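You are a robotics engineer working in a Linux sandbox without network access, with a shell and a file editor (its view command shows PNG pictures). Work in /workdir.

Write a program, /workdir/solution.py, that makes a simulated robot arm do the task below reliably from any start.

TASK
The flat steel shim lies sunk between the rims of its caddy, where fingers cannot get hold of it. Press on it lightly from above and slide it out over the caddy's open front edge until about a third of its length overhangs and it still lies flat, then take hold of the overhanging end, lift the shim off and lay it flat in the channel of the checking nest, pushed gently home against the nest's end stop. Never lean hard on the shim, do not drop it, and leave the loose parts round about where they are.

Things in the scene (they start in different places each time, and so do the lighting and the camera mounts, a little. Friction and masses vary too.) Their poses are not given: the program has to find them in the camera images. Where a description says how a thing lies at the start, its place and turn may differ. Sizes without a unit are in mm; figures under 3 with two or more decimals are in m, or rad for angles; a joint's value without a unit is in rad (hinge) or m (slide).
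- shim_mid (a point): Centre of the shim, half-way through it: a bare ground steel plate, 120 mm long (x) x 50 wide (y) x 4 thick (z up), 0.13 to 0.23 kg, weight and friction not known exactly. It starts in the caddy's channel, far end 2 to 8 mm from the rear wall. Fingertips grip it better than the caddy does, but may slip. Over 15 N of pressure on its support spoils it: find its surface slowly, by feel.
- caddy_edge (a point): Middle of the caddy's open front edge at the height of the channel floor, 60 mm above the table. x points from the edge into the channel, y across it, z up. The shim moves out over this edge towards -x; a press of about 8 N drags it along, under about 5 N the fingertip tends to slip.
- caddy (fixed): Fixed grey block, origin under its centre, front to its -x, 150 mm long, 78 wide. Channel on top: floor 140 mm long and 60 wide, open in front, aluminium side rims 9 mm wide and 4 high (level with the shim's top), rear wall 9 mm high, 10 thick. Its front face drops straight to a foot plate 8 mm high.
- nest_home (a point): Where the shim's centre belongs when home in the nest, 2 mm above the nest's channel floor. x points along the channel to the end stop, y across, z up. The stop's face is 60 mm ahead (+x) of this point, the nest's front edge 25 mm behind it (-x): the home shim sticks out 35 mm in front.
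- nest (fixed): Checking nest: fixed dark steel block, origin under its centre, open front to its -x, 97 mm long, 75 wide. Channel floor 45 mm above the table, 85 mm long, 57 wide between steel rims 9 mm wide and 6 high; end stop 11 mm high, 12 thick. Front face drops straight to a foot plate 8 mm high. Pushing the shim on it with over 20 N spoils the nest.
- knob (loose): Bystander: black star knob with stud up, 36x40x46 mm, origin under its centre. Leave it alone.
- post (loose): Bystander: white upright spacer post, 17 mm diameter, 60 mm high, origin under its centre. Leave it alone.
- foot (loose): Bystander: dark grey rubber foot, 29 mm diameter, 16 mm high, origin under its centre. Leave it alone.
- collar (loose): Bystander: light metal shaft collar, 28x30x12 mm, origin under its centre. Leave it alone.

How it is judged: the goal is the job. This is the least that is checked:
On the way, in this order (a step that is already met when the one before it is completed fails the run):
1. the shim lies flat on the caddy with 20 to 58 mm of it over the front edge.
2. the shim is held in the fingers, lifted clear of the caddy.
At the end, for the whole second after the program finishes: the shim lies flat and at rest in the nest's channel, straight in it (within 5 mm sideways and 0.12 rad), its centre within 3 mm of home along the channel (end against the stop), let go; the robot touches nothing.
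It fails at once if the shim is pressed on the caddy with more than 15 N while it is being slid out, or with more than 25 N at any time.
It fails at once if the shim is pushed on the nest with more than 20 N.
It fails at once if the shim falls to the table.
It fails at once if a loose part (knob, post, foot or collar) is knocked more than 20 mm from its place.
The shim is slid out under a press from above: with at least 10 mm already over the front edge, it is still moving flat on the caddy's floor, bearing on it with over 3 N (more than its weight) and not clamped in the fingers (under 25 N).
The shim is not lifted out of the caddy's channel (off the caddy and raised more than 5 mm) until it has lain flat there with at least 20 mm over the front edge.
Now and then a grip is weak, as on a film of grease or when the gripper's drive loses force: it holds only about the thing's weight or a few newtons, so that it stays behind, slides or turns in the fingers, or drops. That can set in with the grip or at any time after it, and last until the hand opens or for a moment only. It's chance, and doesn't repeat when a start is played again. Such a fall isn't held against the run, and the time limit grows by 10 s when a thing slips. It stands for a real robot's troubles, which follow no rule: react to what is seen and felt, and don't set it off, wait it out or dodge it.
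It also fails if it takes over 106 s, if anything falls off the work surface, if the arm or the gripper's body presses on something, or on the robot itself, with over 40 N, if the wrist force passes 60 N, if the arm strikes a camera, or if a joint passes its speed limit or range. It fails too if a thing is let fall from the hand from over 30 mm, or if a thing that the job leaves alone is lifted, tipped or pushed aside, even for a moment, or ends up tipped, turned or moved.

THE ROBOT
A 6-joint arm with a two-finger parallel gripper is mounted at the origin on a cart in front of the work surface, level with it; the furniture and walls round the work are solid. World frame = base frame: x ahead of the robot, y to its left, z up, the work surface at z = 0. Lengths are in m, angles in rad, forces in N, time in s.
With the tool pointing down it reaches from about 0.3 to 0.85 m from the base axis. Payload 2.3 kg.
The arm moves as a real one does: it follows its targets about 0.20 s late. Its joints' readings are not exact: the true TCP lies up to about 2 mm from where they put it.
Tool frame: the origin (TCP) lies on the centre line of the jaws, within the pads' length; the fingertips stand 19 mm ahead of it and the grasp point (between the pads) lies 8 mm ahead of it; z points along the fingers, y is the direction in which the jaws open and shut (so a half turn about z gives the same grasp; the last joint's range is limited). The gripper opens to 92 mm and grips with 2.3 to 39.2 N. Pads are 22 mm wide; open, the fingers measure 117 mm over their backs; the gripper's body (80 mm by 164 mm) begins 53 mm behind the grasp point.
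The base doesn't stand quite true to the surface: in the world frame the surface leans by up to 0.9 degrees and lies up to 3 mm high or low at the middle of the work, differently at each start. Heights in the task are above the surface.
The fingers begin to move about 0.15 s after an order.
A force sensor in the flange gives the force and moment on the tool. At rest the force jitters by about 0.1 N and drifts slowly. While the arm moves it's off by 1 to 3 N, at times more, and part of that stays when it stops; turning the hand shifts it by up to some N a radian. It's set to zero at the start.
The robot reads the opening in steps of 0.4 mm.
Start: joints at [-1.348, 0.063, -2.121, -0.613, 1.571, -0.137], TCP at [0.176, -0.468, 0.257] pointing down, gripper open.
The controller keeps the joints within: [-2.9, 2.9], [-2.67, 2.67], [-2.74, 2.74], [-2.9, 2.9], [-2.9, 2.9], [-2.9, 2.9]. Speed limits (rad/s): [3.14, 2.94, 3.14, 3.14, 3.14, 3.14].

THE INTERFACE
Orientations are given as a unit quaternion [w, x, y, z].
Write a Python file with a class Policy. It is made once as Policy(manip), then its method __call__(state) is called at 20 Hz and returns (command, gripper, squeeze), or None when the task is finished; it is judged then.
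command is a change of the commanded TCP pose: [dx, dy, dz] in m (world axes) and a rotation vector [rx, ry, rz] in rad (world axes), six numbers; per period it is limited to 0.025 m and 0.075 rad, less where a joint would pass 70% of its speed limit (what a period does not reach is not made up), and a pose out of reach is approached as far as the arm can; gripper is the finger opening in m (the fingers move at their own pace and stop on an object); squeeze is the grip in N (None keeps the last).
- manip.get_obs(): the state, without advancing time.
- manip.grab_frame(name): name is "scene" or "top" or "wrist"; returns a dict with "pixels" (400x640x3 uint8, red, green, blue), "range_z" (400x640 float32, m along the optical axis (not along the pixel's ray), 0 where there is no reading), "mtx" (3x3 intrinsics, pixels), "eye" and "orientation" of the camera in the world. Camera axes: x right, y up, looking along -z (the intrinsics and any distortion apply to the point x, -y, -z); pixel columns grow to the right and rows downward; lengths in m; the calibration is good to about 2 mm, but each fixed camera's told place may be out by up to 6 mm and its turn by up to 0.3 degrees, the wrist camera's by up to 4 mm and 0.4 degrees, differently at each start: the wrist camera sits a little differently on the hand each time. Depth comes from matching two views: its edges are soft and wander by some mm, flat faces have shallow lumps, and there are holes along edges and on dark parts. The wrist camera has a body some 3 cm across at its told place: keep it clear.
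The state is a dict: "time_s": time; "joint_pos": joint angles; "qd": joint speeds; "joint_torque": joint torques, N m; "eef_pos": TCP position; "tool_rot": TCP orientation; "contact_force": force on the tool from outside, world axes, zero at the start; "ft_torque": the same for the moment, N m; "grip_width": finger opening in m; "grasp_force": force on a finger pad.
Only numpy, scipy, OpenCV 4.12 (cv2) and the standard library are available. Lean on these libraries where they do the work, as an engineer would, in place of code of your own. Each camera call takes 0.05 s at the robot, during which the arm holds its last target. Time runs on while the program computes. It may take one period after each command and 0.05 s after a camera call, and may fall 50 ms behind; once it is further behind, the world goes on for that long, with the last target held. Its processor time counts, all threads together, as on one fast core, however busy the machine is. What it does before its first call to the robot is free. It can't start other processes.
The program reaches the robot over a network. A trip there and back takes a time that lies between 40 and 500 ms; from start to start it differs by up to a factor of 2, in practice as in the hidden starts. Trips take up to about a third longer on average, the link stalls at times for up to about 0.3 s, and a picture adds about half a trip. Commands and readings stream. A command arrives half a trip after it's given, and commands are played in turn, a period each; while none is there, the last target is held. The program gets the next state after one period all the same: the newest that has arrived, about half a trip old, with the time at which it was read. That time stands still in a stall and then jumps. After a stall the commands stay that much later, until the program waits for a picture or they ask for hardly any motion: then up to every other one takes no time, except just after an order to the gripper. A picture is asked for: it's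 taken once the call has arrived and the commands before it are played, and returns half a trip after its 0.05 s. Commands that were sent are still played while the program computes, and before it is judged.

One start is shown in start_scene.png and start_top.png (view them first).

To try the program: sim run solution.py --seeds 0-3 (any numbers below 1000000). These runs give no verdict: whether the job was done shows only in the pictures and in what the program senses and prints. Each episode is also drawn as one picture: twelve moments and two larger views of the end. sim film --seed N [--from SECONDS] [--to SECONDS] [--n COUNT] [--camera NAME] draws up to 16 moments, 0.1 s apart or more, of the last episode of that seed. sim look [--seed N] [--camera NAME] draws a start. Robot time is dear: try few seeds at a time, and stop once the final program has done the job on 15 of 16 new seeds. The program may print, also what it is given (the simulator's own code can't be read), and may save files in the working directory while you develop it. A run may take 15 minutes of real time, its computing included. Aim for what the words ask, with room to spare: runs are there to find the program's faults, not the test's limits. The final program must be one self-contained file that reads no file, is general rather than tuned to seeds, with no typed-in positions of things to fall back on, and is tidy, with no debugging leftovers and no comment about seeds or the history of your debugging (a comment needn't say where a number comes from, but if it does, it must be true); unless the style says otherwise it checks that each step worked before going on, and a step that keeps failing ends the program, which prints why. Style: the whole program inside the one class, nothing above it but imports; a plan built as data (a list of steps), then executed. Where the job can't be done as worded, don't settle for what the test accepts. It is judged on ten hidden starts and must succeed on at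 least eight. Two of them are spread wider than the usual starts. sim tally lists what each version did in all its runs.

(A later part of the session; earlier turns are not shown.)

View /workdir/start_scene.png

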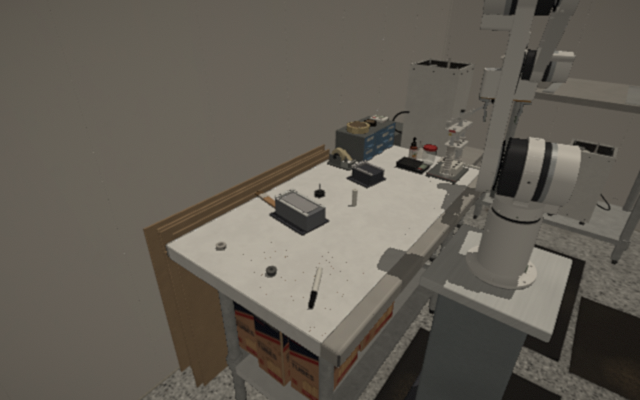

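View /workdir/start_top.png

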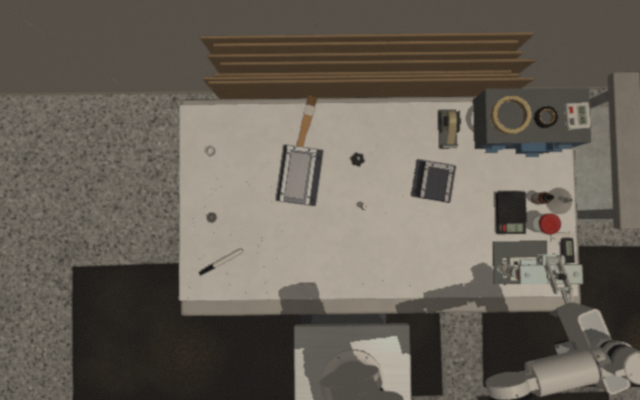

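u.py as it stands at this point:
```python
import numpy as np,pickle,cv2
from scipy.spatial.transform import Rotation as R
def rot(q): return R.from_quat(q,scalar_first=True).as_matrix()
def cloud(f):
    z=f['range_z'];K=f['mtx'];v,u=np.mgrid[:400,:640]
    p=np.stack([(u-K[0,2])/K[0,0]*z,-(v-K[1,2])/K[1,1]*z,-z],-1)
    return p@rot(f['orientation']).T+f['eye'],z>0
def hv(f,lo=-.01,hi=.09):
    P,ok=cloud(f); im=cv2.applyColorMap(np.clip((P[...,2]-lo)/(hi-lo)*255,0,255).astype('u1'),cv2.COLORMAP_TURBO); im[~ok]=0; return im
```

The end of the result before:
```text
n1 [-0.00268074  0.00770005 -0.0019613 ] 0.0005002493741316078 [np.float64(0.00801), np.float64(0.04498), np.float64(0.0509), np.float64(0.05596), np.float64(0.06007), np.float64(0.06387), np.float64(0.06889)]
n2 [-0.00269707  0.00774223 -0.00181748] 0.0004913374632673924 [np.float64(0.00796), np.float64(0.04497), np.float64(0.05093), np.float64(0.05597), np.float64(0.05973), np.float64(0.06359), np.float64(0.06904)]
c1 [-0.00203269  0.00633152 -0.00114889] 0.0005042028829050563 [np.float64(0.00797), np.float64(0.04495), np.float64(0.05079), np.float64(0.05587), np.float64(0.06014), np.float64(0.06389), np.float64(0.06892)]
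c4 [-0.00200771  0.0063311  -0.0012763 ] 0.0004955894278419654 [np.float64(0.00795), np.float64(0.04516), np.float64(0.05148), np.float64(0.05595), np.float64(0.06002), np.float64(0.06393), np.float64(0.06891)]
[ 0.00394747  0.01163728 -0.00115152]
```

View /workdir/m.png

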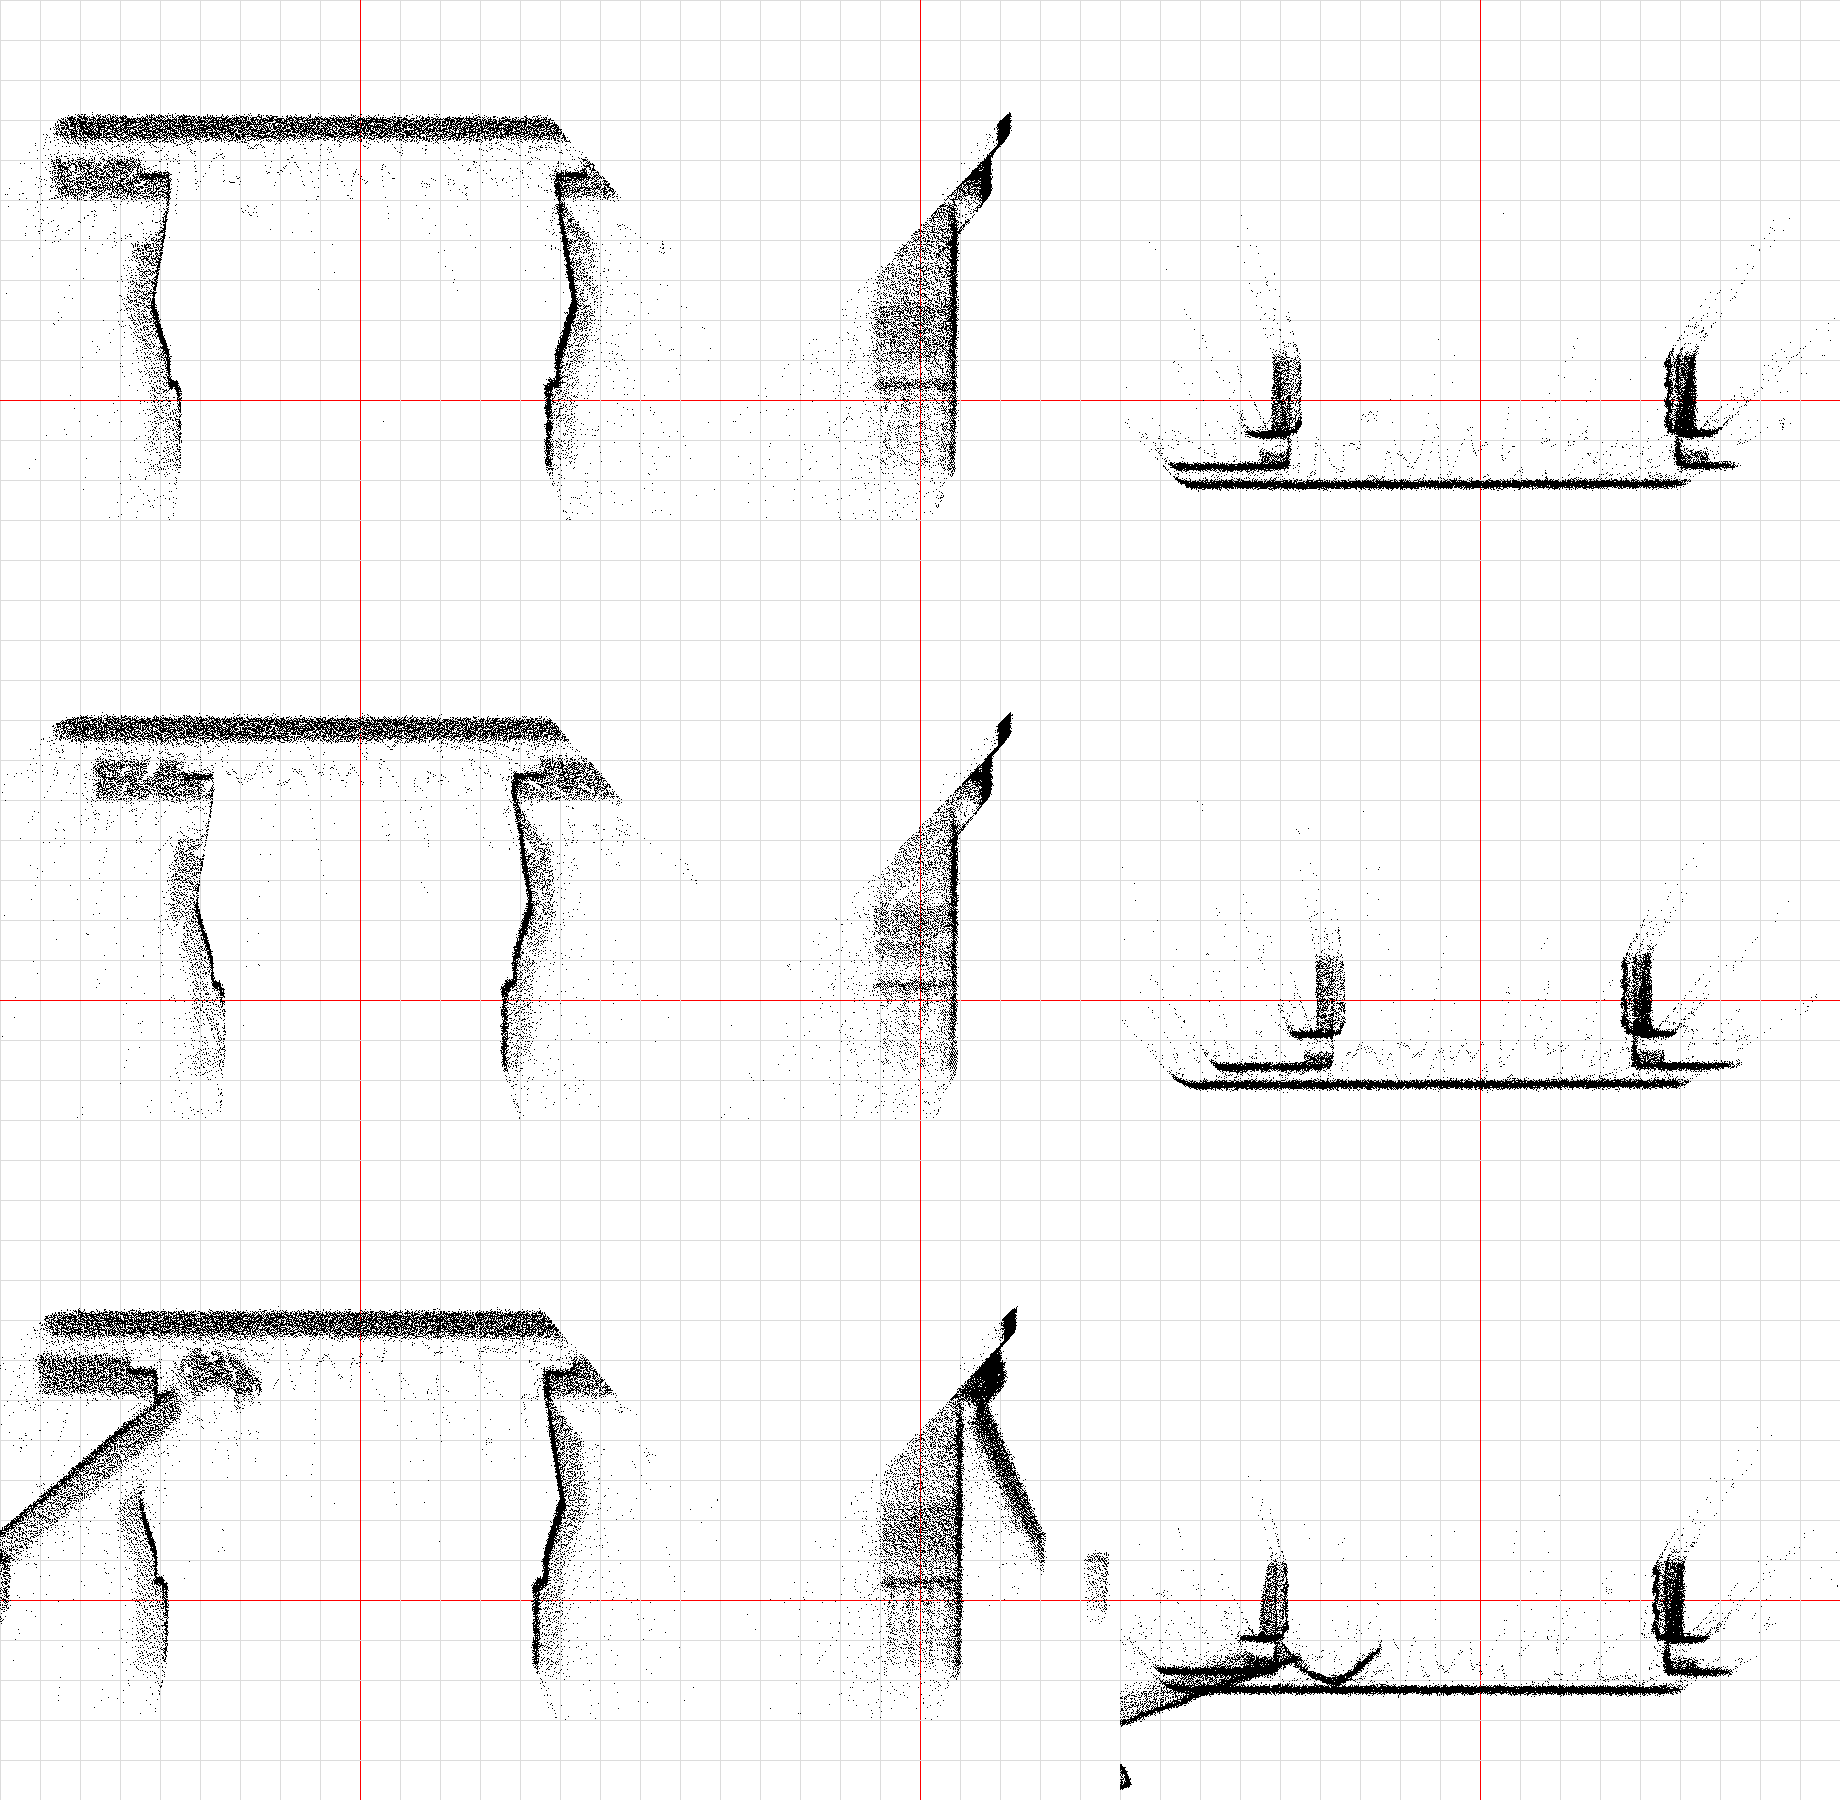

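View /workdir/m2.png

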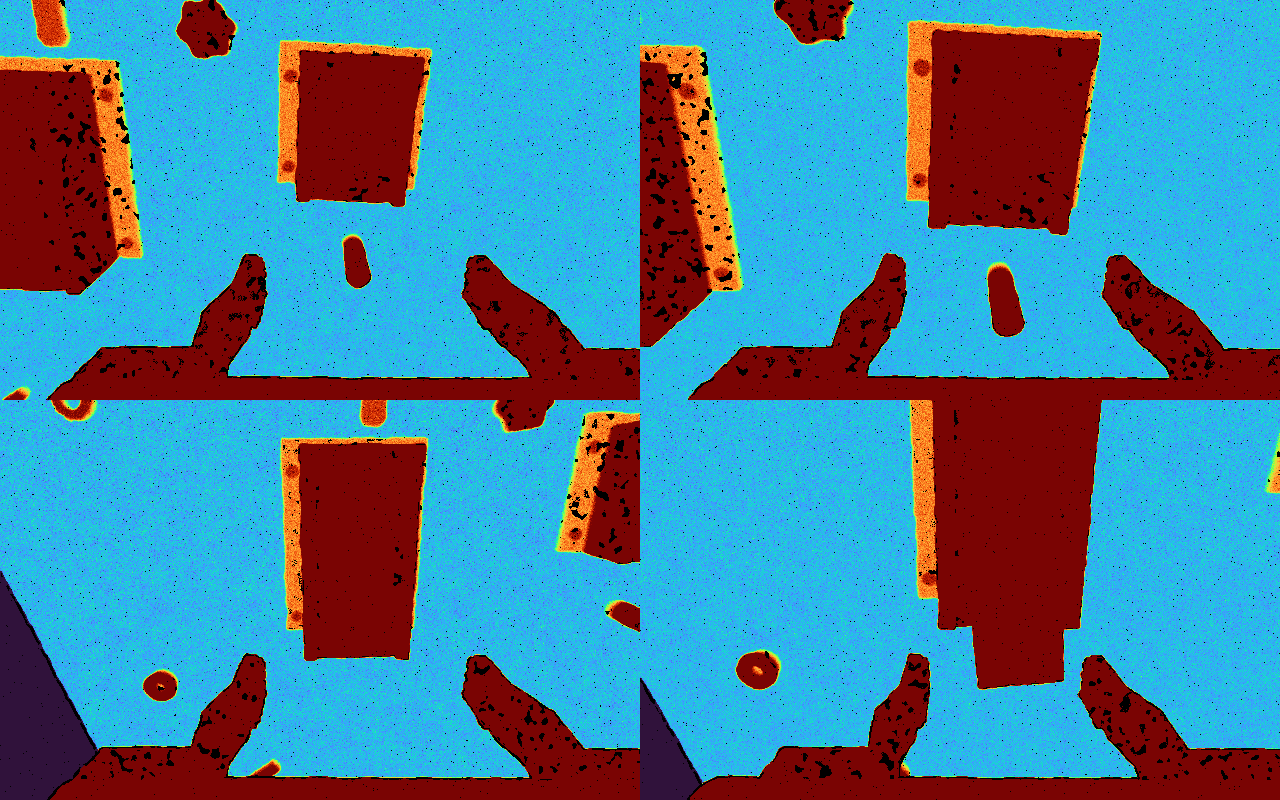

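```bash
cd /workdir; cat > a2.py <<'E'
from u import *
F,L=pickle.load(open('d/e_2.pkl','rb'))
for k,c,a in (('n1',(.552,-.057),-.2215),('c1',(.567,.179),-.256)):
    P,ok=cloud(F[k]);m=ok&(abs(P[...,2])<.01)
    for t in (.004,.002,.001):
        q=P[m];pl=np.linalg.lstsq(np.c_[q[:,:2],np.ones(len(q))],q[:,2],rcond=None)[0];H=P[...,2]-P[...,:2]@pl[:2]-pl[2];m=ok&(abs(H)<t)
    xy=(P[...,:2]-c)@np.array([[np.cos(a),-np.sin(a)],[np.sin(a),np.cos(a)]])
    for lo,hi in((.007,.009),(.043,.07)):
        mm=cv2.morphologyEx((ok&(H>lo)&(H<hi)).astype('u1'),cv2.MORPH_OPEN,np.ones((2,2),'u1'))>0
        m=mm&(abs(xy[...,1])<.07)&(abs(xy[...,0])<(.068 if k=='n1' else .1));print(k,lo,np.percentile(xy[m],[.3,99.7],axis=0).T.round(4))
    m=ok&(H>.058)&(H<.062)&(xy[...,0]<-.06)&(abs(xy[...,1])<.06)
    if k=='n1':print('post',np.median(xy[m],0))
E
python3 a2.py
```

```text
n1 0.007 [[-0.0609  0.0476]
 [-0.0608  0.0516]]
n1 0.043 [[-0.0608  0.0371]
 [-0.0475  0.0338]]
post [-0.11013047 -0.00742789]
c1 0.007 [[-0.084   0.0821]
 [-0.0644  0.0488]]
c1 0.043 [[-0.0887  0.0632]
 [-0.0569  0.0312]]
```

```bash
cd /workdir; cat > solution.py <<'E'
from collections import deque, namedtuple
from types import SimpleNamespace

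import cv2
import numpy as np
from scipy.optimize import least_squares
from scipy.spatial.transform import Rotation
from scipy.special import expit


class Policy:
    """Slides the shim out of its caddy, grips its end and lays it home in the nest.

    Poses are 4x4 matrices in the world, lengths in m. The frames are:
      hand     between the fingertips, z up the fingers, x towards the wrist camera
      fixture  middle of the channel floor's front edge, x into the channel, z up
      shim     its centre, x along its length away from the hand, z up
    Steps are generators that yield one command a period and raise Trouble if their check fails.
    """

    class Trouble(Exception):
        """A step did not have its effect."""

    Step = namedtuple("Step", "name action needed back_to tries")
    Fixture = namedtuple("Fixture", "length width floor channel_length channel_width rim wall")

    FIXTURES = {
        "caddy": Fixture(0.150, 0.078, 0.060, 0.140, 0.060, 0.004, 0.009),
        "nest": Fixture(0.097, 0.075, 0.045, 0.085, 0.057, 0.006, 0.011),
    }
    SHIM = np.array([0.060, 0.025, 0.002])  # half sizes
    TIP = 0.019           # fingertips ahead of the TCP
    PAD = 0.011           # half the width of a pad; the grasp point is as far above the tips
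    PERIOD = 0.05
    LAG = 0.65            # from giving a command to reading its effect

    OVERHANG = 0.040
    GRIP_INSET = 0.018    # middle of the pads from the shim's end
    STOP_GAP = 0.003      # the shim is laid down this far short of the end stop
    CARRY_HEIGHT = 0.17   # clears the loose parts even if the shim swings down in the fingers
    MAX_DROOP = 0.15      # more than this, and the shim is set down and gripped anew
    WIDE, AJAR = 0.092, 0.066
    PRESS, FIRM, LOOSE = 8.5, 38.0, 4.0

    def __init__(self, manip):
        self.manip = manip
        self.state = None
        self.history = deque(maxlen=20)
        self.target = None     # commanded TCP pose
        self.mount = None      # wrist camera in the TCP frame
        self.fingertips = self.pose(0, 0, self.TIP) @ np.diag([1.0, -1.0, -1.0, 1.0])
        self.opening, self.squeeze = self.WIDE, self.FIRM
        self.table = None      # z = a x + b y + c
        self.places = {}       # fixture poses
        self.view = None       # last wrist view
        self.shim = None       # where the shim was last seen
        self.held = None       # the shim in the hand frame, while it is gripped
        self.press = self.PRESS
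        self.random = np.random.default_rng(0)

        def always():
            return True

        def outside_nest():
            return not self.lies_in("nest")

        self.plan = [
            self.Step("survey", self.survey, always, "survey", 3),
            self.Step("leave start", self.leave_start, always, "leave start", 1),
            self.Step("measure nest", self.measure_nest, always, "measure nest", 3),
            self.Step("measure caddy", self.measure_caddy, always, "measure caddy", 3),
            self.Step("find shim", self.find_shim, lambda: self.shim is None, "find shim", 2),
            self.Step("slide out", self.slide_out, self.sunk_in_caddy, "find shim", 4),
            self.Step("grip", self.grip, always, "find shim", 3),
            self.Step("lift", self.lift, outside_nest, "find shim", 3),
            self.Step("carry", self.carry, outside_nest, "find shim", 3),
            self.Step("lay down", self.lay_down, outside_nest, "find shim", 3),
            self.Step("push home", self.push_home, always, "find shim", 3),
            self.Step("let go", self.let_go, always, "find shim", 3),
        ]
        self.commands = self.execute()

    def __call__(self, state):
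        self.state = state
        self.history.append(state)
        if self.target is None:
            self.target = self.tcp()
        command = next(self.commands, None)
        return None if command is None else (command, self.opening, self.squeeze)

    def execute(self):
        """Runs the plan; a failed step goes back to its `back_to` until its tries are used up."""
        names = [step.name for step in self.plan]
        failures = dict.fromkeys(names, 0)
        index = 0
        while index < len(self.plan):
            step = self.plan[index]
            index += 1
            if not step.needed():
                continue
            try:
                yield from step.action()
                self.say(f"{step.name}: done")
            except self.Trouble as trouble:
                self.say(f"{step.name}: {trouble}")
                failures[step.name] += 1
                if failures[step.name] >= step.tries:
                    self.say(f"giving up: '{step.name}' failed {step.tries} time(s)")
                    return
                self.shim = None
                index = names.index(step.back_to)
        self.say("the shim is home")

    def say(self, text):
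        print(f"{self.state['time_s']:6.1f} s  {text}")

    def require(self, condition, complaint):
        if not condition:
            raise self.Trouble(complaint)

    # ------------------------------------------------------------------ steps

    def survey(self):
        """Finds both fixtures roughly, from the top camera."""
        yield from self.wait(self.PERIOD)
        view = self.capture("top")
        wrist = self.manip.grab_frame("wrist")
        self.mount = self.relative(self.tcp(), self.placed(wrist["eye"], wrist["orientation"]))
        self.table = view.table
        for name in self.FIXTURES:
            self.places[name] = self.spot_fixture(view, name)

    def leave_start(self):
        """Rises clear of the things on the bench, then swings round above the nest."""
        raised = self.pose(z=0.12) @ self.hand()
        yield from self.move(raised)
        self.require(np.linalg.norm(self.force()) < 15, "the hand is caught on something")
        above = self.places["nest"].copy()
        above[2, 3] = raised[2, 3] - 0.04
        yield from self.move(above, speed=0.35)

    def measure_nest(self):
        yield from self.travel(self.places["nest"] @ self.pose(-0.005, 0, 0.07))
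        yield from self.settle()
        self.calibrate_jaws(self.capture("wrist"))
        self.measure_fixture(self.capture("wrist"), "nest")

    def measure_caddy(self):
        yield from self.travel(self.places["caddy"] @ self.pose(0.035, 0, 0.09))
        yield from self.settle()
        self.view = self.capture("wrist")
        self.measure_fixture(self.view, "caddy")
        self.shim = self.locate_shim(self.view)

    def find_shim(self):
        """Sets the shim down if it is still in the fingers, then looks for where it lies."""
        yield from self.settle()
        self.look()
        if self.held is not None:
            yield from self.set_down()
        last_seen = self.shim
        yield from self.release()
        here, caddy, nest = self.hand(), self.places["caddy"], self.places["nest"]
        for spot in (here, (caddy + nest) / 2, caddy, nest):
            if last_seen is not None:
                break
            yield from self.travel(self.on_table(*spot[:2, 3], height=0.22))
            yield from self.settle()
            self.look()
            last_seen = self.shim
        self.require(last_seen is not None, "the shim is nowhere to be seen")
        yield from self.inspect(last_seen)

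    def slide_out(self):
        """Presses the shut fingertips on the shim's middle and drags it over the edge."""
        caddy = self.places["caddy"]
        x, y, _ = self.relative(caddy, self.shim)[:3, 3]
        distance = x - (self.SHIM[0] - self.OVERHANG)
        top = caddy @ self.pose(x, y, 2 * self.SHIM[2])
        up, out = caddy[:3, 2], -caddy[:3, 0]
        self.opening = 0.0
        yield from self.travel(top @ self.pose(z=0.007), clearance=0.0)
        yield from self.settle()
        unloaded = yield from self.feel(-up, 0.016, 0.001, force=3.5, pad_force=0.35)
        if unloaded is None:
            yield from self.move(top @ self.pose(z=0.02))
            raise self.Trouble("did not feel the shim")
        yield from self.bear(-up, self.press, unloaded)
        self.fingertips[2, 3] += self.relative(top, self.hand())[2, 3]

        done = 0.0
        while done < distance:
            excess = (self.force(2) - unloaded) @ up - self.press
            stride = 0.0 if excess > 3 or self.stalled() else min(0.0006, distance - done)
            done += stride
            yield self.shift(out * stride + up * np.clip(4e-6 * excess, -2e-5, 4e-5))
        yield from self.move(self.pose(*(up * 0.015)) @ self.aim(), speed=0.04)
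        yield from self.inspect(caddy @ self.pose(x - distance, y, self.SHIM[2]))
        overhang = self.overhang()
        self.say(f"overhang {overhang * 1e3:.1f} mm")
        if self.sunk_in_caddy():
            self.press = min(self.press + 0.7, self.PRESS + 1.4)
            raise self.Trouble("the fingertips slipped on the shim")

    def grip(self):
        """Takes the shim's end by its two edges."""
        grasp, by_the_tips = self.choose_grasp()
        self.opening, self.squeeze = self.AJAR, self.FIRM
        yield from self.travel(grasp @ self.pose(z=0.025), clearance=0.0)
        yield from self.move(grasp @ self.pose(z=0.003 if by_the_tips else 0.0), speed=0.05)
        yield from self.settle(trim=True)
        if by_the_tips:
            down = -grasp[:3, 2]
            unloaded = yield from self.feel(down, 0.006, 0.0015, force=3.5, pad_force=0.35)
            if unloaded is not None:
                yield from self.bear(down, 1.5, unloaded)
        self.opening = 0.0
        yield from self.wait_for(lambda: self.state["grasp_force"] > 0.8 * self.FIRM, 2.0)
        self.require(self.jaws_on_shim(), "the fingers did not close on the shim")
        self.require(self.state["grasp_force"] > 0.6 * self.FIRM, "the grip is weak")
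        self.held = self.relative(grasp, self.shim)

    def lift(self):
        """Lifts a little and checks that the whole shim came along."""
        yield from self.move(self.pose(z=0.015) @ self.aim(), speed=0.04)
        yield from self.settle()
        self.check_hold()

    def carry(self):
        """Carries the shim over the loose parts and down towards the nest, checking on it."""
        for height in (self.CARRY_HEIGHT, 0.11):
            goal = self.laying_pose(0.0)
            goal[2, 3] += height - self.height(goal)
            yield from self.travel(goal, clearance=0.0)
            yield from self.wait(0.25)
            self.check_hold()

    def lay_down(self):
        """Lowers the shim between the rims until the floor is felt."""
        yield from self.move(self.laying_pose(0.014), speed=0.1)
        yield from self.settle(trim=True)
        self.check_hold()
        yield from self.move(self.laying_pose(0.014), speed=0.03)
        yield from self.move(self.laying_pose(0.0025), speed=0.015)
        yield from self.settle(trim=True)
        down = -self.places["nest"][:3, 2]
        unloaded = yield from self.feel(down, 0.006, 0.0012, force=2.5)
        if unloaded is not None:
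            yield from self.bear(down, 2.5, unloaded)
        self.check_hold()
        self.require(self.lies_in("nest"), "the shim is not flat in the channel")

    def push_home(self):
        """Slides the gripped shim along the channel until the stop is felt."""
        nest = self.places["nest"]
        yield from self.settle()
        gap = -self.offset_from_home()[0]
        if gap > 2 * self.STOP_GAP:
            yield from self.move(self.pose(*nest[:3, 0] * (gap - self.STOP_GAP)) @ self.aim(), 0.01)
            yield from self.settle()
            gap = self.STOP_GAP
        unloaded = yield from self.feel(nest[:3, 0], gap + 0.003, 0.0012, force=4.5)
        if unloaded is not None:
            yield from self.bear(nest[:3, 0], 3.0, unloaded)

    def let_go(self):
        """Opens the hand, withdraws and checks how the shim lies."""
        yield from self.release()
        yield from self.inspect(self.shim)
        along, across, turn = self.offset_from_home()
        self.say(f"from home: {along * 1e3:.1f} mm along, {across * 1e3:.1f} mm across, {turn:.3f} rad")
        self.require(self.lies_in("nest"), "the shim is not flat in the channel")
        self.require(abs(along) < 0.0018 and abs(turn) < 0.09, "the shim is not home")

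    # ------------------------------------------------------- handling the shim

    def inspect(self, expected):
        """Looks at the shim from close by, with the open hand above its near end."""
        self.opening = self.AJAR
        x, y, z = expected[:3, 3]
        heading = self.yaw(expected)
        if abs(self.wrap(heading - np.arctan2(y, x))) > 1.2:
            heading = np.arctan2(y, x)
        height = max(self.height(expected) + 0.045, 0.10)
        above = self.on_table(x, y, height, heading) @ self.pose(-0.035)
        yield from self.travel(above, clearance=0.0)
        yield from self.settle()
        self.look()
        self.require(self.shim is not None, "the shim is not where it should be")

    def check_hold(self):
        before = self.held
        self.look()
        self.require(self.held is not None, "the shim is no longer in the fingers")
        moved = self.relative(before, self.held)
        self.require(max(self.tilt(moved), self.tilt(self.held)) < self.MAX_DROOP,
                     "the shim has turned in the fingers")
        self.require(np.linalg.norm(moved[:3, 3]) < 0.008, "the shim has slid in the fingers")

    def release(self):
        """Opens the fingers and draws them up off the shim."""
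        self.opening, self.squeeze, self.held = self.AJAR, self.FIRM, None
        yield from self.wait_for(lambda: self.state["grip_width"] > self.AJAR - 0.004, 2.0)
        yield from self.move(self.aim() @ self.pose(z=0.025), speed=0.08)

    def set_down(self):
        """Lays a badly held shim in the nearer channel: far end first, then swung down flat."""
        name = min(self.places, key=lambda n: np.linalg.norm(self.places[n][:3, 3] - self.hand()[:3, 3]))
        place, fixture = self.places[name], self.FIXTURES[name]
        far_edge = self.pose(self.SHIM[0], 0, -self.SHIM[2])

        def hinged(hinge, pitch):
            """The upright hand's pose with the shim's far edge on the hinge, at this pitch."""
            pads = hinge @ self.pose(pitch=pitch) @ self.pose(*pads_from_edge)
            return self.pose(*pads[:3, 3]) @ upright @ self.pose(z=-self.PAD)

        if self.lies_in(name):
            return
        pads_from_edge = self.relative(self.held @ far_edge, self.pose(z=self.PAD))[:3, 3]
        pitch = self.pitch(self.held)
        upright = self.pose(*-place[:3, 3]) @ place
        x, y, z = self.relative(place, self.shim @ far_edge)[:3, 3]
        furthest = -pads_from_edge[0] - self.PAD - 0.003
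        if 0.005 < x < fixture.channel_length and abs(y) < 0.005 and z < 0.002:
            hinge = place @ self.pose(x, y)
        else:
            hinge = place @ self.pose(min(0.079, furthest))
            yield from self.travel(hinged(hinge @ self.pose(z=0.018), pitch))
            yield from self.settle(trim=True)
            self.look()
            self.require(self.held is not None, "the shim has dropped")
            pads_from_edge = self.relative(self.held @ far_edge, self.pose(z=self.PAD))[:3, 3]
            pitch = self.pitch(self.held)
            yield from self.move(hinged(hinge @ self.pose(z=0.001), pitch), speed=0.025)
            yield from self.wait(0.3)
        self.squeeze = self.LOOSE
        yield from self.wait(0.3)
        start, end = hinge, place @ self.pose(min(0.079, furthest))
        count = int(max(abs(pitch) / 0.025, np.linalg.norm(end - start) / 0.002, 10))
        for share in self.ramp(count):
            hinge = start + (end - start) * min(1.0, 1.5 * share)
            yield self.steer(hinged(hinge, pitch * (1 - share)) @ self.pose(z=0.001))
        yield from self.settle()
        self.shim = hinge @ np.linalg.inv(far_edge)

    def choose_grasp(self):
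        """The hand pose at an end of the shim with room for the fingers, gripping deep if it can."""
        self.require(self.tilt(self.shim) < 0.75, "the shim stands too steeply to be gripped")
        bearing = np.arctan2(self.shim[1, 3], self.shim[0, 3])
        ends = sorted((self.shim, self.shim @ self.pose(yaw=np.pi)),
                      key=lambda end: abs(self.wrap(self.yaw(end) - bearing)))
        points = self.view.points[self.view.solid & ~self.view.robot]
        points = points[np.linalg.norm(points - self.shim[:3, 3], axis=1) < 0.2]
        for end in ends:
            if abs(self.yaw(end)) > 2.4 or abs(self.yaw(end) - bearing) > 2.6:
                continue
            for depth in (self.PAD, 0.005, 0.0):
                for inset in (self.GRIP_INSET, 0.013, 0.008):
                    grasp = end @ self.pose(inset - self.SHIM[0], 0, -depth)
                    x, y, z = self.local(grasp, points).T
                    fingers = (abs(x) < self.PAD + 0.003) & (abs(abs(y) - 0.038) < 0.010) & (z > -0.0003)
                    body = (abs(x) < 0.043) & (abs(y) < 0.085) & (z > 0.060)
                    if np.count_nonzero(fingers | body) < 15:
                        return grasp, depth == 0.0
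        raise self.Trouble("no room for the fingers at either end of the shim")

    def laying_pose(self, height):
        """The hand pose that holds the shim level over the nest's floor, just short of the stop."""
        x = self.FIXTURES["nest"].channel_length - self.STOP_GAP - self.SHIM[0]
        return self.places["nest"] @ self.pose(x, 0, self.SHIM[2] + height) @ np.linalg.inv(self.held)

    def lies_in(self, name):
        local = self.relative(self.places[name], self.shim)
        x, y, z = local[:3, 3]
        return (0 < x < self.FIXTURES[name].channel_length and abs(y) < 0.008
                and abs(z - self.SHIM[2]) < 0.0015 and self.tilt(local) < 0.03)

    def overhang(self):
        return self.SHIM[0] - self.relative(self.places["caddy"], self.shim)[0, 3]

    def sunk_in_caddy(self):
        return self.lies_in("caddy") and self.overhang() < self.OVERHANG - 0.005

    def offset_from_home(self):
        """Along the channel, across it, and the turn."""
        local = self.relative(self.places["nest"], self.shim)
        home = self.FIXTURES["nest"].channel_length - self.SHIM[0]
        return local[0, 3] - home, local[1, 3], self.yaw(local)

    def jaws_on_shim(self):
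        return abs(self.state["grip_width"] - 2 * self.SHIM[1]) < 0.005

    # ----------------------------------------------------------------- motion

    def tcp(self):
        return self.placed(self.state["eef_pos"], self.state["tool_rot"])

    def hand(self):
        return self.tcp() @ self.fingertips

    def aim(self):
        """The commanded hand pose."""
        return self.target @ self.fingertips

    def force(self, count=5):
        return np.mean([s["contact_force"] for s in list(self.history)[-count:]], axis=0)

    def stalled(self):
        """True while no fresh readings arrive."""
        return len(self.history) > 3 and self.history[-4]["time_s"] == self.state["time_s"]

    def steer(self, hand):
        """The command that makes `hand` the commanded hand pose."""
        previous, self.target = self.target, hand @ np.linalg.inv(self.fingertips)
        turn = Rotation.from_matrix(self.target[:3, :3] @ previous[:3, :3].T)
        return np.r_[self.target[:3, 3] - previous[:3, 3], turn.as_rotvec()]

    def shift(self, offset):
        return self.steer(self.pose(*offset) @ self.aim())

    def wait(self, seconds):
        for _ in range(round(seconds / self.PERIOD)):
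            yield np.zeros(6)

    def wait_for(self, condition, timeout):
        for _ in range(round(timeout / self.PERIOD)):
            if condition():
                return
            yield np.zeros(6)

    def move(self, goal, speed=0.2):
        """Moves the hand smoothly, on an arc round the base so that it stays within reach."""
        def cylindrical(pose):
            x, y, z = pose[:3, 3]
            return np.array([np.hypot(x, y), np.arctan2(y, x), z])

        start = self.aim()
        a, b = cylindrical(start), cylindrical(goal)
        turn = Rotation.from_matrix(goal[:3, :3] @ start[:3, :3].T).as_rotvec()
        distance, angle = np.linalg.norm(goal[:3, 3] - start[:3, 3]), np.linalg.norm(turn)
        seconds = max(distance / speed, angle / 0.85, np.sqrt(3 * distance), np.sqrt(angle))
        for share in self.ramp(int(seconds / self.PERIOD) + 1):
            radius, bearing, z = a + (b - a) * share
            pose = self.pose(radius * np.cos(bearing), radius * np.sin(bearing), z)
            pose[:3, :3] = Rotation.from_rotvec(turn * share).as_matrix() @ start[:3, :3]
            yield self.steer(pose)

    def travel(self, goal, clearance=0.0):
        """Up, across and down, at the height of the higher end."""
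        start, above = self.aim(), goal.copy()
        if np.linalg.norm(goal[:2, 3] - start[:2, 3]) > 0.01:
            start[2, 3] = above[2, 3] = max(start[2, 3], goal[2, 3])
            yield from self.move(start)
            yield from self.move(above, speed=0.25)
        yield from self.move(goal, speed=0.15)

    def settle(self, trim=False):
        """Waits until the arm is at rest; `trim` then takes out what it fell short by."""
        def at_rest():
            recent = list(self.history)[-4:]
            drift = np.linalg.norm(recent[-1]["eef_pos"] - recent[0]["eef_pos"])
            near = np.linalg.norm(self.state["eef_pos"] - self.target[:3, 3]) < 0.005
            return drift < 0.0002 and near and not self.stalled()

        yield from self.wait(self.LAG)
        yield from self.wait_for(at_rest, 1.5)
        error = self.target[:3, 3] - self.state["eef_pos"]
        if trim and 0.0004 < np.linalg.norm(error) < 0.005:
            yield np.r_[error, 0, 0, 0]
            yield from self.wait(self.LAG)

    def feel(self, direction, reach, speed, force, pad_force=np.inf):
        """Creeps on until something resists. Returns the force reading without contact, or None."""
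        unloaded, done = self.force(), 0.0
        while done < reach:
            if self.state["grasp_force"] > pad_force:
                return np.mean([s["contact_force"] for s in list(self.history)[-12:-3]], axis=0)
            if (unloaded - self.force(2)) @ direction > force:
                return unloaded
            stride = 0.0 if self.stalled() else speed * self.PERIOD
            done += stride
            yield self.shift(direction * stride)
        yield from self.wait(self.LAG)
        return unloaded if (unloaded - self.force(2)) @ direction > force else None

    def bear(self, direction, force, unloaded):
        """Brings the contact force near to `force`, in small steps."""
        compliance = 1.3e-4  # m/N
        for _ in range(5):
            yield from self.wait(self.LAG + 0.15)
            yield from self.wait_for(lambda: not self.stalled(), 1.0)
            missing = force - (unloaded - self.force(3)) @ direction
            if abs(missing) < 1.2:
                return
            yield self.shift(direction * np.clip(missing * compliance, -0.001, 0.0005))

    # ----------------------------------------------------------------- vision

    def capture(self, camera):
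        """A depth picture as world points, with their heights above the table."""
        frame = self.manip.grab_frame(camera)
        depth, k = frame["range_z"], frame["mtx"]
        rows, columns = np.indices(depth.shape)
        rays = np.dstack([(columns - k[0, 2]) / k[0, 0], (k[1, 2] - rows) / k[1, 1], -np.ones(depth.shape)])
        eye = self.placed(frame["eye"], frame["orientation"])
        points = (rays * depth[..., None]) @ eye[:3, :3].T + eye[:3, 3]
        view = SimpleNamespace(points=points, eye=eye[:3, 3], valid=depth > 0, area=(depth / k[0, 0]) ** 2)
        view.robot = np.zeros(depth.shape, bool)
        noise = 0.006
        if camera == "wrist":
            noise = 0.0015
            view.hand = eye @ np.linalg.inv(self.mount) @ self.fingertips
            x, y, z = np.moveaxis(self.local(view.hand, points), -1, 0)
            outside_pads = abs(y) - self.state["grip_width"] / 2
            view.robot = (z > 0.05) & (abs(x) < 0.045) & (abs(y) < 0.1)
            view.robot |= (z > -0.004) & (abs(x) < 0.016) & (outside_pads > -0.002) & (outside_pads < 0.022)
            step = abs(depth - cv2.blur(depth, (3, 3)))
            view.solid = view.valid & (step < 0.002)

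        flat = points[::3, ::3][view.valid[::3, ::3]]
        flat = flat[(abs(flat[:, 2]) < 0.025) & (abs(np.hypot(flat[:, 0], flat[:, 1]) - 0.55) < 0.3)]
        self.require(len(flat) > 300, f"the {camera} camera does not show the table")
        terms = np.c_[flat[:, :2], np.ones(len(flat))]
        view.table = np.zeros(3) if self.table is None else self.table
        for band in (4 * noise, 2 * noise, noise, noise):
            residual = flat[:, 2] - terms @ view.table
            keep = abs(residual - np.median(residual)) < band
            view.table = np.linalg.lstsq(terms[keep], flat[keep, 2], rcond=None)[0]
        view.heights = points[..., 2] - points[..., :2] @ view.table[:2] - view.table[2]
        return view

    def calibrate_jaws(self, view):
        """Puts the hand frame midway between the open pads, as the wrist camera sees them."""
        x, y, z = self.local(view.hand, view.points[view.solid]).T
        pads = (abs(x) < 0.02) & (abs(y) < 0.065) & (abs(z - self.PAD) < 0.006)
        left, right = pads & (y > 0.03), pads & (y < -0.03)
        self.require(min(left.sum(), right.sum()) > 30, "the fingers are not in the wrist picture")
        middle_x = np.mean(np.percentile(x[left | right], [2, 98]))
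        middle_y = (np.percentile(y[left], 5) + np.percentile(y[right], 95)) / 2
        self.fingertips = self.fingertips @ self.pose(middle_x, middle_y)

    def spot_fixture(self, view, name):
        """The raised rectangle that best matches a fixture's size and height."""
        fixture = self.FIXTURES[name]
        heights = cv2.medianBlur(np.where(view.valid & ~view.robot, view.heights, 0).astype(np.float32), 3)
        raised = (abs(heights - fixture.floor - 0.004) < 0.016).astype(np.uint8)
        size = int(0.024 / np.sqrt(np.median(view.area[view.valid]))) | 1
        raised = cv2.morphologyEx(raised, cv2.MORPH_OPEN, cv2.getStructuringElement(cv2.MORPH_ELLIPSE, (size, size)))
        count, labels = cv2.connectedComponents(raised)
        best, best_misfit = None, 4.0
        for label in range(1, count):
            region = (labels == label) & (abs(view.heights - heights) < 0.005)
            if region.sum() < 200:
                continue
            centre, length, width, yaw = self.rectangle(view.points[region][:, :2])
            misfit = np.linalg.norm([(length - fixture.length) / 0.006, (width - fixture.width) / 0.006,
                                     (np.median(heights[region]) - fixture.floor - 0.002) / 0.004,
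                                     (view.area[region].sum() / (length * width) - 0.9) / 0.15])
            if misfit < best_misfit:
                best_misfit = misfit
                best = self.on_table(*centre, fixture.floor, yaw, view.table) @ self.pose(-fixture.length / 2)
        self.require(best is not None, f"the {name} is not in the picture")
        return best

    def measure_fixture(self, view, name):
        """Fits a fixture's outline in a wrist view and checks that its rear wall is at the far end."""
        fixture = self.FIXTURES[name]
        half = np.array([fixture.length, fixture.width]) / 2
        top = view.valid & (abs(view.heights - fixture.floor - 0.004) < 0.010)
        below = view.valid & (view.heights < fixture.floor - 0.006)
        centre, misfit = self.fit_outline(view, self.spot_fixture(view, name) @ self.pose(half[0]), half, top, below)
        self.require(misfit < 0.1, f"the {name}'s outline does not fit")
        place = centre @ self.pose(-half[0])
        x, y, z = self.local(place, view.points[top]).T
        wall = (abs(x - (fixture.length + fixture.channel_length) / 2) < 0.003) & (abs(y) < 0.025)
        self.require(wall.any() and abs(np.median(z[wall]) - fixture.wall) < 0.002,
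                     f"the {name} does not open towards the robot")
        self.places[name], self.table = place, view.table

    def look(self):
        """Updates where the shim is, and how it sits in the hand if it is between the pads."""
        self.view = self.capture("wrist")
        self.shim, self.held = self.locate_shim(self.view), None
        if self.shim is not None and self.jaws_on_shim():
            pads = self.relative(self.shim, self.view.hand @ self.pose(z=self.PAD))[:3, 3]
            if np.all(abs(pads) < [self.SHIM[0] + self.PAD, 0.008, 0.018]):
                self.held = self.relative(self.view.hand, self.shim)

    def unexplained(self, view):
        """The pixels that are neither table, fixture nor robot."""
        mask = view.valid & ~view.robot & (view.heights > 0.002)
        points, heights = view.points[mask], view.heights[mask]
        ground = np.zeros(len(points))
        for name, f in self.FIXTURES.items():
            x, y, _ = self.local(self.places[name], points).T
            y, margin = abs(y), 0.002
            foot = (x > -margin) & (x < f.length + 0.012) & (y < f.width / 2 + 0.018)
            block = foot & (x < f.length + margin) & (y < f.width / 2 + margin)
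            ground[foot] = 0.008
            ground[block] = f.floor
            ground[block & (y > f.channel_width / 2 - margin)] = f.floor + f.rim
            ground[block & (x > f.channel_length - margin)] = f.floor + f.wall
        mask[mask] = heights > ground + 0.002
        return mask

    def locate_shim(self, view):
        """The pose of the flat face that best matches the shim's outline, or None."""
        loose = self.unexplained(view)
        kernel = np.ones((3, 3), np.uint8)
        count, labels = cv2.connectedComponents(cv2.morphologyEx(loose.astype(np.uint8), cv2.MORPH_OPEN, kernel))
        areas = np.bincount(labels.ravel(), view.area.ravel())
        best, best_misfit = None, 0.15
        for label in 1 + np.flatnonzero(areas[1:] > 0.0008):
            rest = (labels == label) & view.solid
            for _ in range(3):
                if view.area[rest].sum() < 0.0006:
                    break
                plane = self.dominant_plane(view.points[rest], view.eye)
                distance = (view.points - plane[:3, 3]) @ plane[:3, 2]
                face = rest & (abs(distance) < 0.0015)
                rest &= ~face
                guesses = self.shim_guesses(view, plane, face)
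                on, off = loose & (abs(distance) < 0.002), view.valid & ~view.robot & (distance < -0.002)
                for guess in guesses:
                    pose, misfit = self.fit_outline(view, guess, self.SHIM[:2], on, off)
                    if misfit < best_misfit:
                        best, best_misfit = pose, misfit
        if best is None:
            return None
        if best[:3, 0] @ (view.hand[:3, 0] - view.hand[:3, 2]) < 0:
            best = best @ self.pose(yaw=np.pi)
        return best @ self.pose(z=-self.SHIM[2])

    def shim_guesses(self, view, plane, face):
        """Poses of the shim's top that could account for a flat face, part of which may be hidden."""
        closed = cv2.morphologyEx(face.astype(np.uint8), cv2.MORPH_CLOSE, np.ones((3, 3), np.uint8))
        count, labels = cv2.connectedComponents(cv2.morphologyEx(closed, cv2.MORPH_OPEN, np.ones((5, 5), np.uint8)))
        if count < 2:
            return []
        patch = face & (labels == 1 + np.argmax(np.bincount(labels.ravel())[1:]))
        centre, length, width, yaw = self.rectangle(self.local(plane, view.points[patch])[:, :2])
        if not (0.07 < length < 0.135 and 0.04 < width < 0.062):
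            return []
        hidden = self.SHIM[0] - length / 2
        return [plane @ self.pose(*centre, yaw=yaw) @ self.pose(x)
                for x in ([0.0] if hidden < 0.004 else [-hidden, hidden])]

    def dominant_plane(self, points, eye):
        """A frame in the plane that holds the most points, with z towards the eye."""
        points = points[::len(points) // 3000 + 1]
        a, b, c = points[self.random.integers(len(points), size=(3, 60))]
        normals = np.cross(b - a, c - a)
        sizes = np.linalg.norm(normals, axis=1)
        near = abs(points @ normals.T - np.sum(a * normals, axis=1)) < 0.001 * sizes
        keep = near[:, np.argmax(near.sum(axis=0))]
        for _ in range(2):
            centre = points[keep].mean(axis=0)
            x, _, z = np.linalg.svd(points[keep] - centre, full_matrices=False)[2]
            keep = abs((points - centre) @ z) < 0.0012
        z = z * np.sign(z @ (eye - centre))
        plane = self.pose(*centre)
        plane[:3, :3] = np.column_stack([x, np.cross(z, x), z])
        return plane

    def fit_outline(self, view, guess, half, on, off):
        """Shifts and turns a rectangle in its plane to hold the `on` pixels and none of the `off` ones.

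        Returns its pose and the share of the pixels near its outline that disagree.
        """
        eye, beyond = self.local(guess, view.eye), self.local(guess, view.points[off])
        crossings = eye + (beyond - eye) * (eye[2] / (eye[2] - beyond[:, 2:]))
        xy = np.vstack([self.local(guess, view.points[on]), crossings])[:, :2]
        inside = np.arange(len(xy)) < on.sum()
        near = np.flatnonzero(abs(np.max(abs(xy) - half, axis=1)) < 0.010)
        near = self.random.permutation(near)[:5000]
        xy, inside = xy[near], inside[near]
        if inside.sum() < 50:
            return guess, 1.0

        def disagreement(p, softness):
            c, s = np.cos(p[2]), np.sin(p[2])
            outside = np.max(abs((xy - p[:2]) @ [[c, -s], [s, c]]) - half, axis=1)
            return expit(-outside / softness) - inside

        p = np.zeros(3)
        for softness in (0.002, 0.0006):
            p = least_squares(disagreement, p, args=(softness,), x_scale=[1e-3, 1e-3, 0.02], max_nfev=15).x
        return guess @ self.pose(p[0], p[1], yaw=p[2]), np.mean(abs(disagreement(p, 0.0006)) > 0.5)

    # --------------------------------------------------------------- geometry

    def on_table(self, x, y, height, yaw=None, table=None):
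        """A frame parallel to the table; without a yaw it faces away from the base."""
        a, b, c = self.table if table is None else table
        lean = np.eye(4)
        lean[:3, :3] = Rotation.from_rotvec([b, -a, 0]).as_matrix()
        turn = self.pose(yaw=np.arctan2(y, x) if yaw is None else yaw)
        return self.pose(x, y, a * x + b * y + c + height) @ lean @ turn

    def height(self, pose):
        return pose[2, 3] - self.table @ [pose[0, 3], pose[1, 3], 1.0]

    @staticmethod
    def rectangle(xy):
        """Centre, length, width and heading (within a quarter turn of x) of the tightest rectangle."""
        centre, (length, width), degrees = cv2.minAreaRect(xy.astype(np.float32))
        if length < width:
            length, width, degrees = width, length, degrees + 90
        return np.array(centre), length, width, np.radians((degrees + 90) % 180 - 90)

    @staticmethod
    def pose(x=0.0, y=0.0, z=0.0, yaw=0.0, pitch=0.0):
        matrix = np.eye(4)
        matrix[:3, :3] = Rotation.from_euler("ZY", [yaw, pitch]).as_matrix()
        matrix[:3, 3] = x, y, z
        return matrix

    @staticmethod
    def placed(position, quaternion):
        matrix = np.eye(4)
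        matrix[:3, :3] = Rotation.from_quat(np.roll(quaternion, -1)).as_matrix()
        matrix[:3, 3] = position
        return matrix

    @staticmethod
    def relative(frame, pose):
        return np.linalg.inv(frame) @ pose

    @staticmethod
    def local(frame, points):
        return (points - frame[:3, 3]) @ frame[:3, :3]

    @staticmethod
    def yaw(pose):
        return np.arctan2(pose[1, 0], pose[0, 0])

    @staticmethod
    def pitch(pose):
        return np.arctan2(-pose[2, 0], pose[0, 0])

    @staticmethod
    def tilt(pose):
        return np.arccos(np.clip(pose[2, 2], -1, 1))

    @staticmethod
    def wrap(angle):
        return (angle + np.pi) % (2 * np.pi) - np.pi

    @staticmethod
    def ramp(count):
        """Shares from 0 to 1 that start and end gently."""
        u = np.arange(1, count + 1) / count
        return u * u * (3 - 2 * u)
E
sed -i 's/, clearance=0.0)/)/' solution.py
cat > off.py <<'E'
import pickle,time,numpy as np
from solution import Policy
np.set_printoptions(precision=4,suppress=True)
F,L=pickle.load(open('d/e_2.pkl','rb'));G=pickle.load(open('d/g_1.pkl','rb'))
class M:
    k=None
    def grab_frame(s,n): return F[s.k] if s.k else G[n]
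m=M();p=Policy(m);p.state=G['st']
list(p.survey());print(p.places)
def V(k):
    m.k=k;p.state=F[k]['st'];t=time.time();v=p.capture('wrist');print(k,'cap',round(time.time()-t,3));return v
def show(T): return np.r_[T[:3,3],p.yaw(T),p.tilt(T)]
for k in('n1','n2','c1'):
    p.calibrate_jaws(V(k));print(p.fingertips[:3,3])
for k,n in(('n1','nest'),('n2','nest'),('c1','caddy')):
    v=V(k);t=time.time();p.measure_fixture(v,n);print(show(p.places[n]),time.time()-t)
for k in('n1','n2','c1','c2','c3','c4'):
    v=V(k);t=time.time();s=p.locate_shim(v);print(s if s is None else show(p.relative(p.places['caddy'],s)),time.time()-t)
p.view=v;p.shim=s;g,b=p.choose_grasp();print(show(p.relative(s,g)),b)
E
OMP_NUM_THREADS=1 python3 off.py
```

```text
{'caddy': array([[ 0.9673,  0.2536, -0.0051,  0.4947],
       [-0.2537,  0.9672, -0.0121,  0.198 ],
       [ 0.0019,  0.013 ,  0.9999,  0.0628],
       [ 0.    ,  0.    ,  0.    ,  1.    ]]), 'nest': array([[ 0.9761,  0.2174, -0.0051,  0.5045],
       [-0.2175,  0.976 , -0.0121, -0.0462],
       [ 0.0024,  0.0129,  0.9999,  0.0449],
       [ 0.    ,  0.    ,  0.    ,  1.    ]])}
n1 cap 0.049
[0.0002 0.0008 0.019 ]
n2 cap 0.03
[-0.0002  0.0008  0.019 ]
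c1 cap 0.022
[0.     0.0008 0.019 ]
n1 cap 0.021
[ 0.4943 -0.0451  0.0414 -0.2763  0.0081] 0.0736227035522461
n2 cap 0.017
[ 0.4948 -0.0454  0.0415 -0.2704  0.0081] 0.07742691040039062
c1 cap 0.022
[ 0.4826  0.1932  0.0591 -0.2497  0.0066] 0.06134653091430664
n1 cap 0.019
None 0.015744924545288086
n2 cap 0.015
None 0.005899190902709961
c1 cap 0.023
[ 0.0754  0.0007  0.0019 -0.0034  0.0036] 0.0662374496459961
c2 cap 0.018
[ 0.0756  0.0006  0.0019 -0.0047  0.0016] 0.0694577693939209
c3 cap 0.017
[0.0766 0.0014 0.0024 0.0037 0.0014] 0.14540338516235352
c4 cap 0.017
[ 0.0245 -0.0026  0.0019  0.0902  0.0002] 0.057259559631347656
[-0.042  0.    -0.011 -0.     0.   ] False
```

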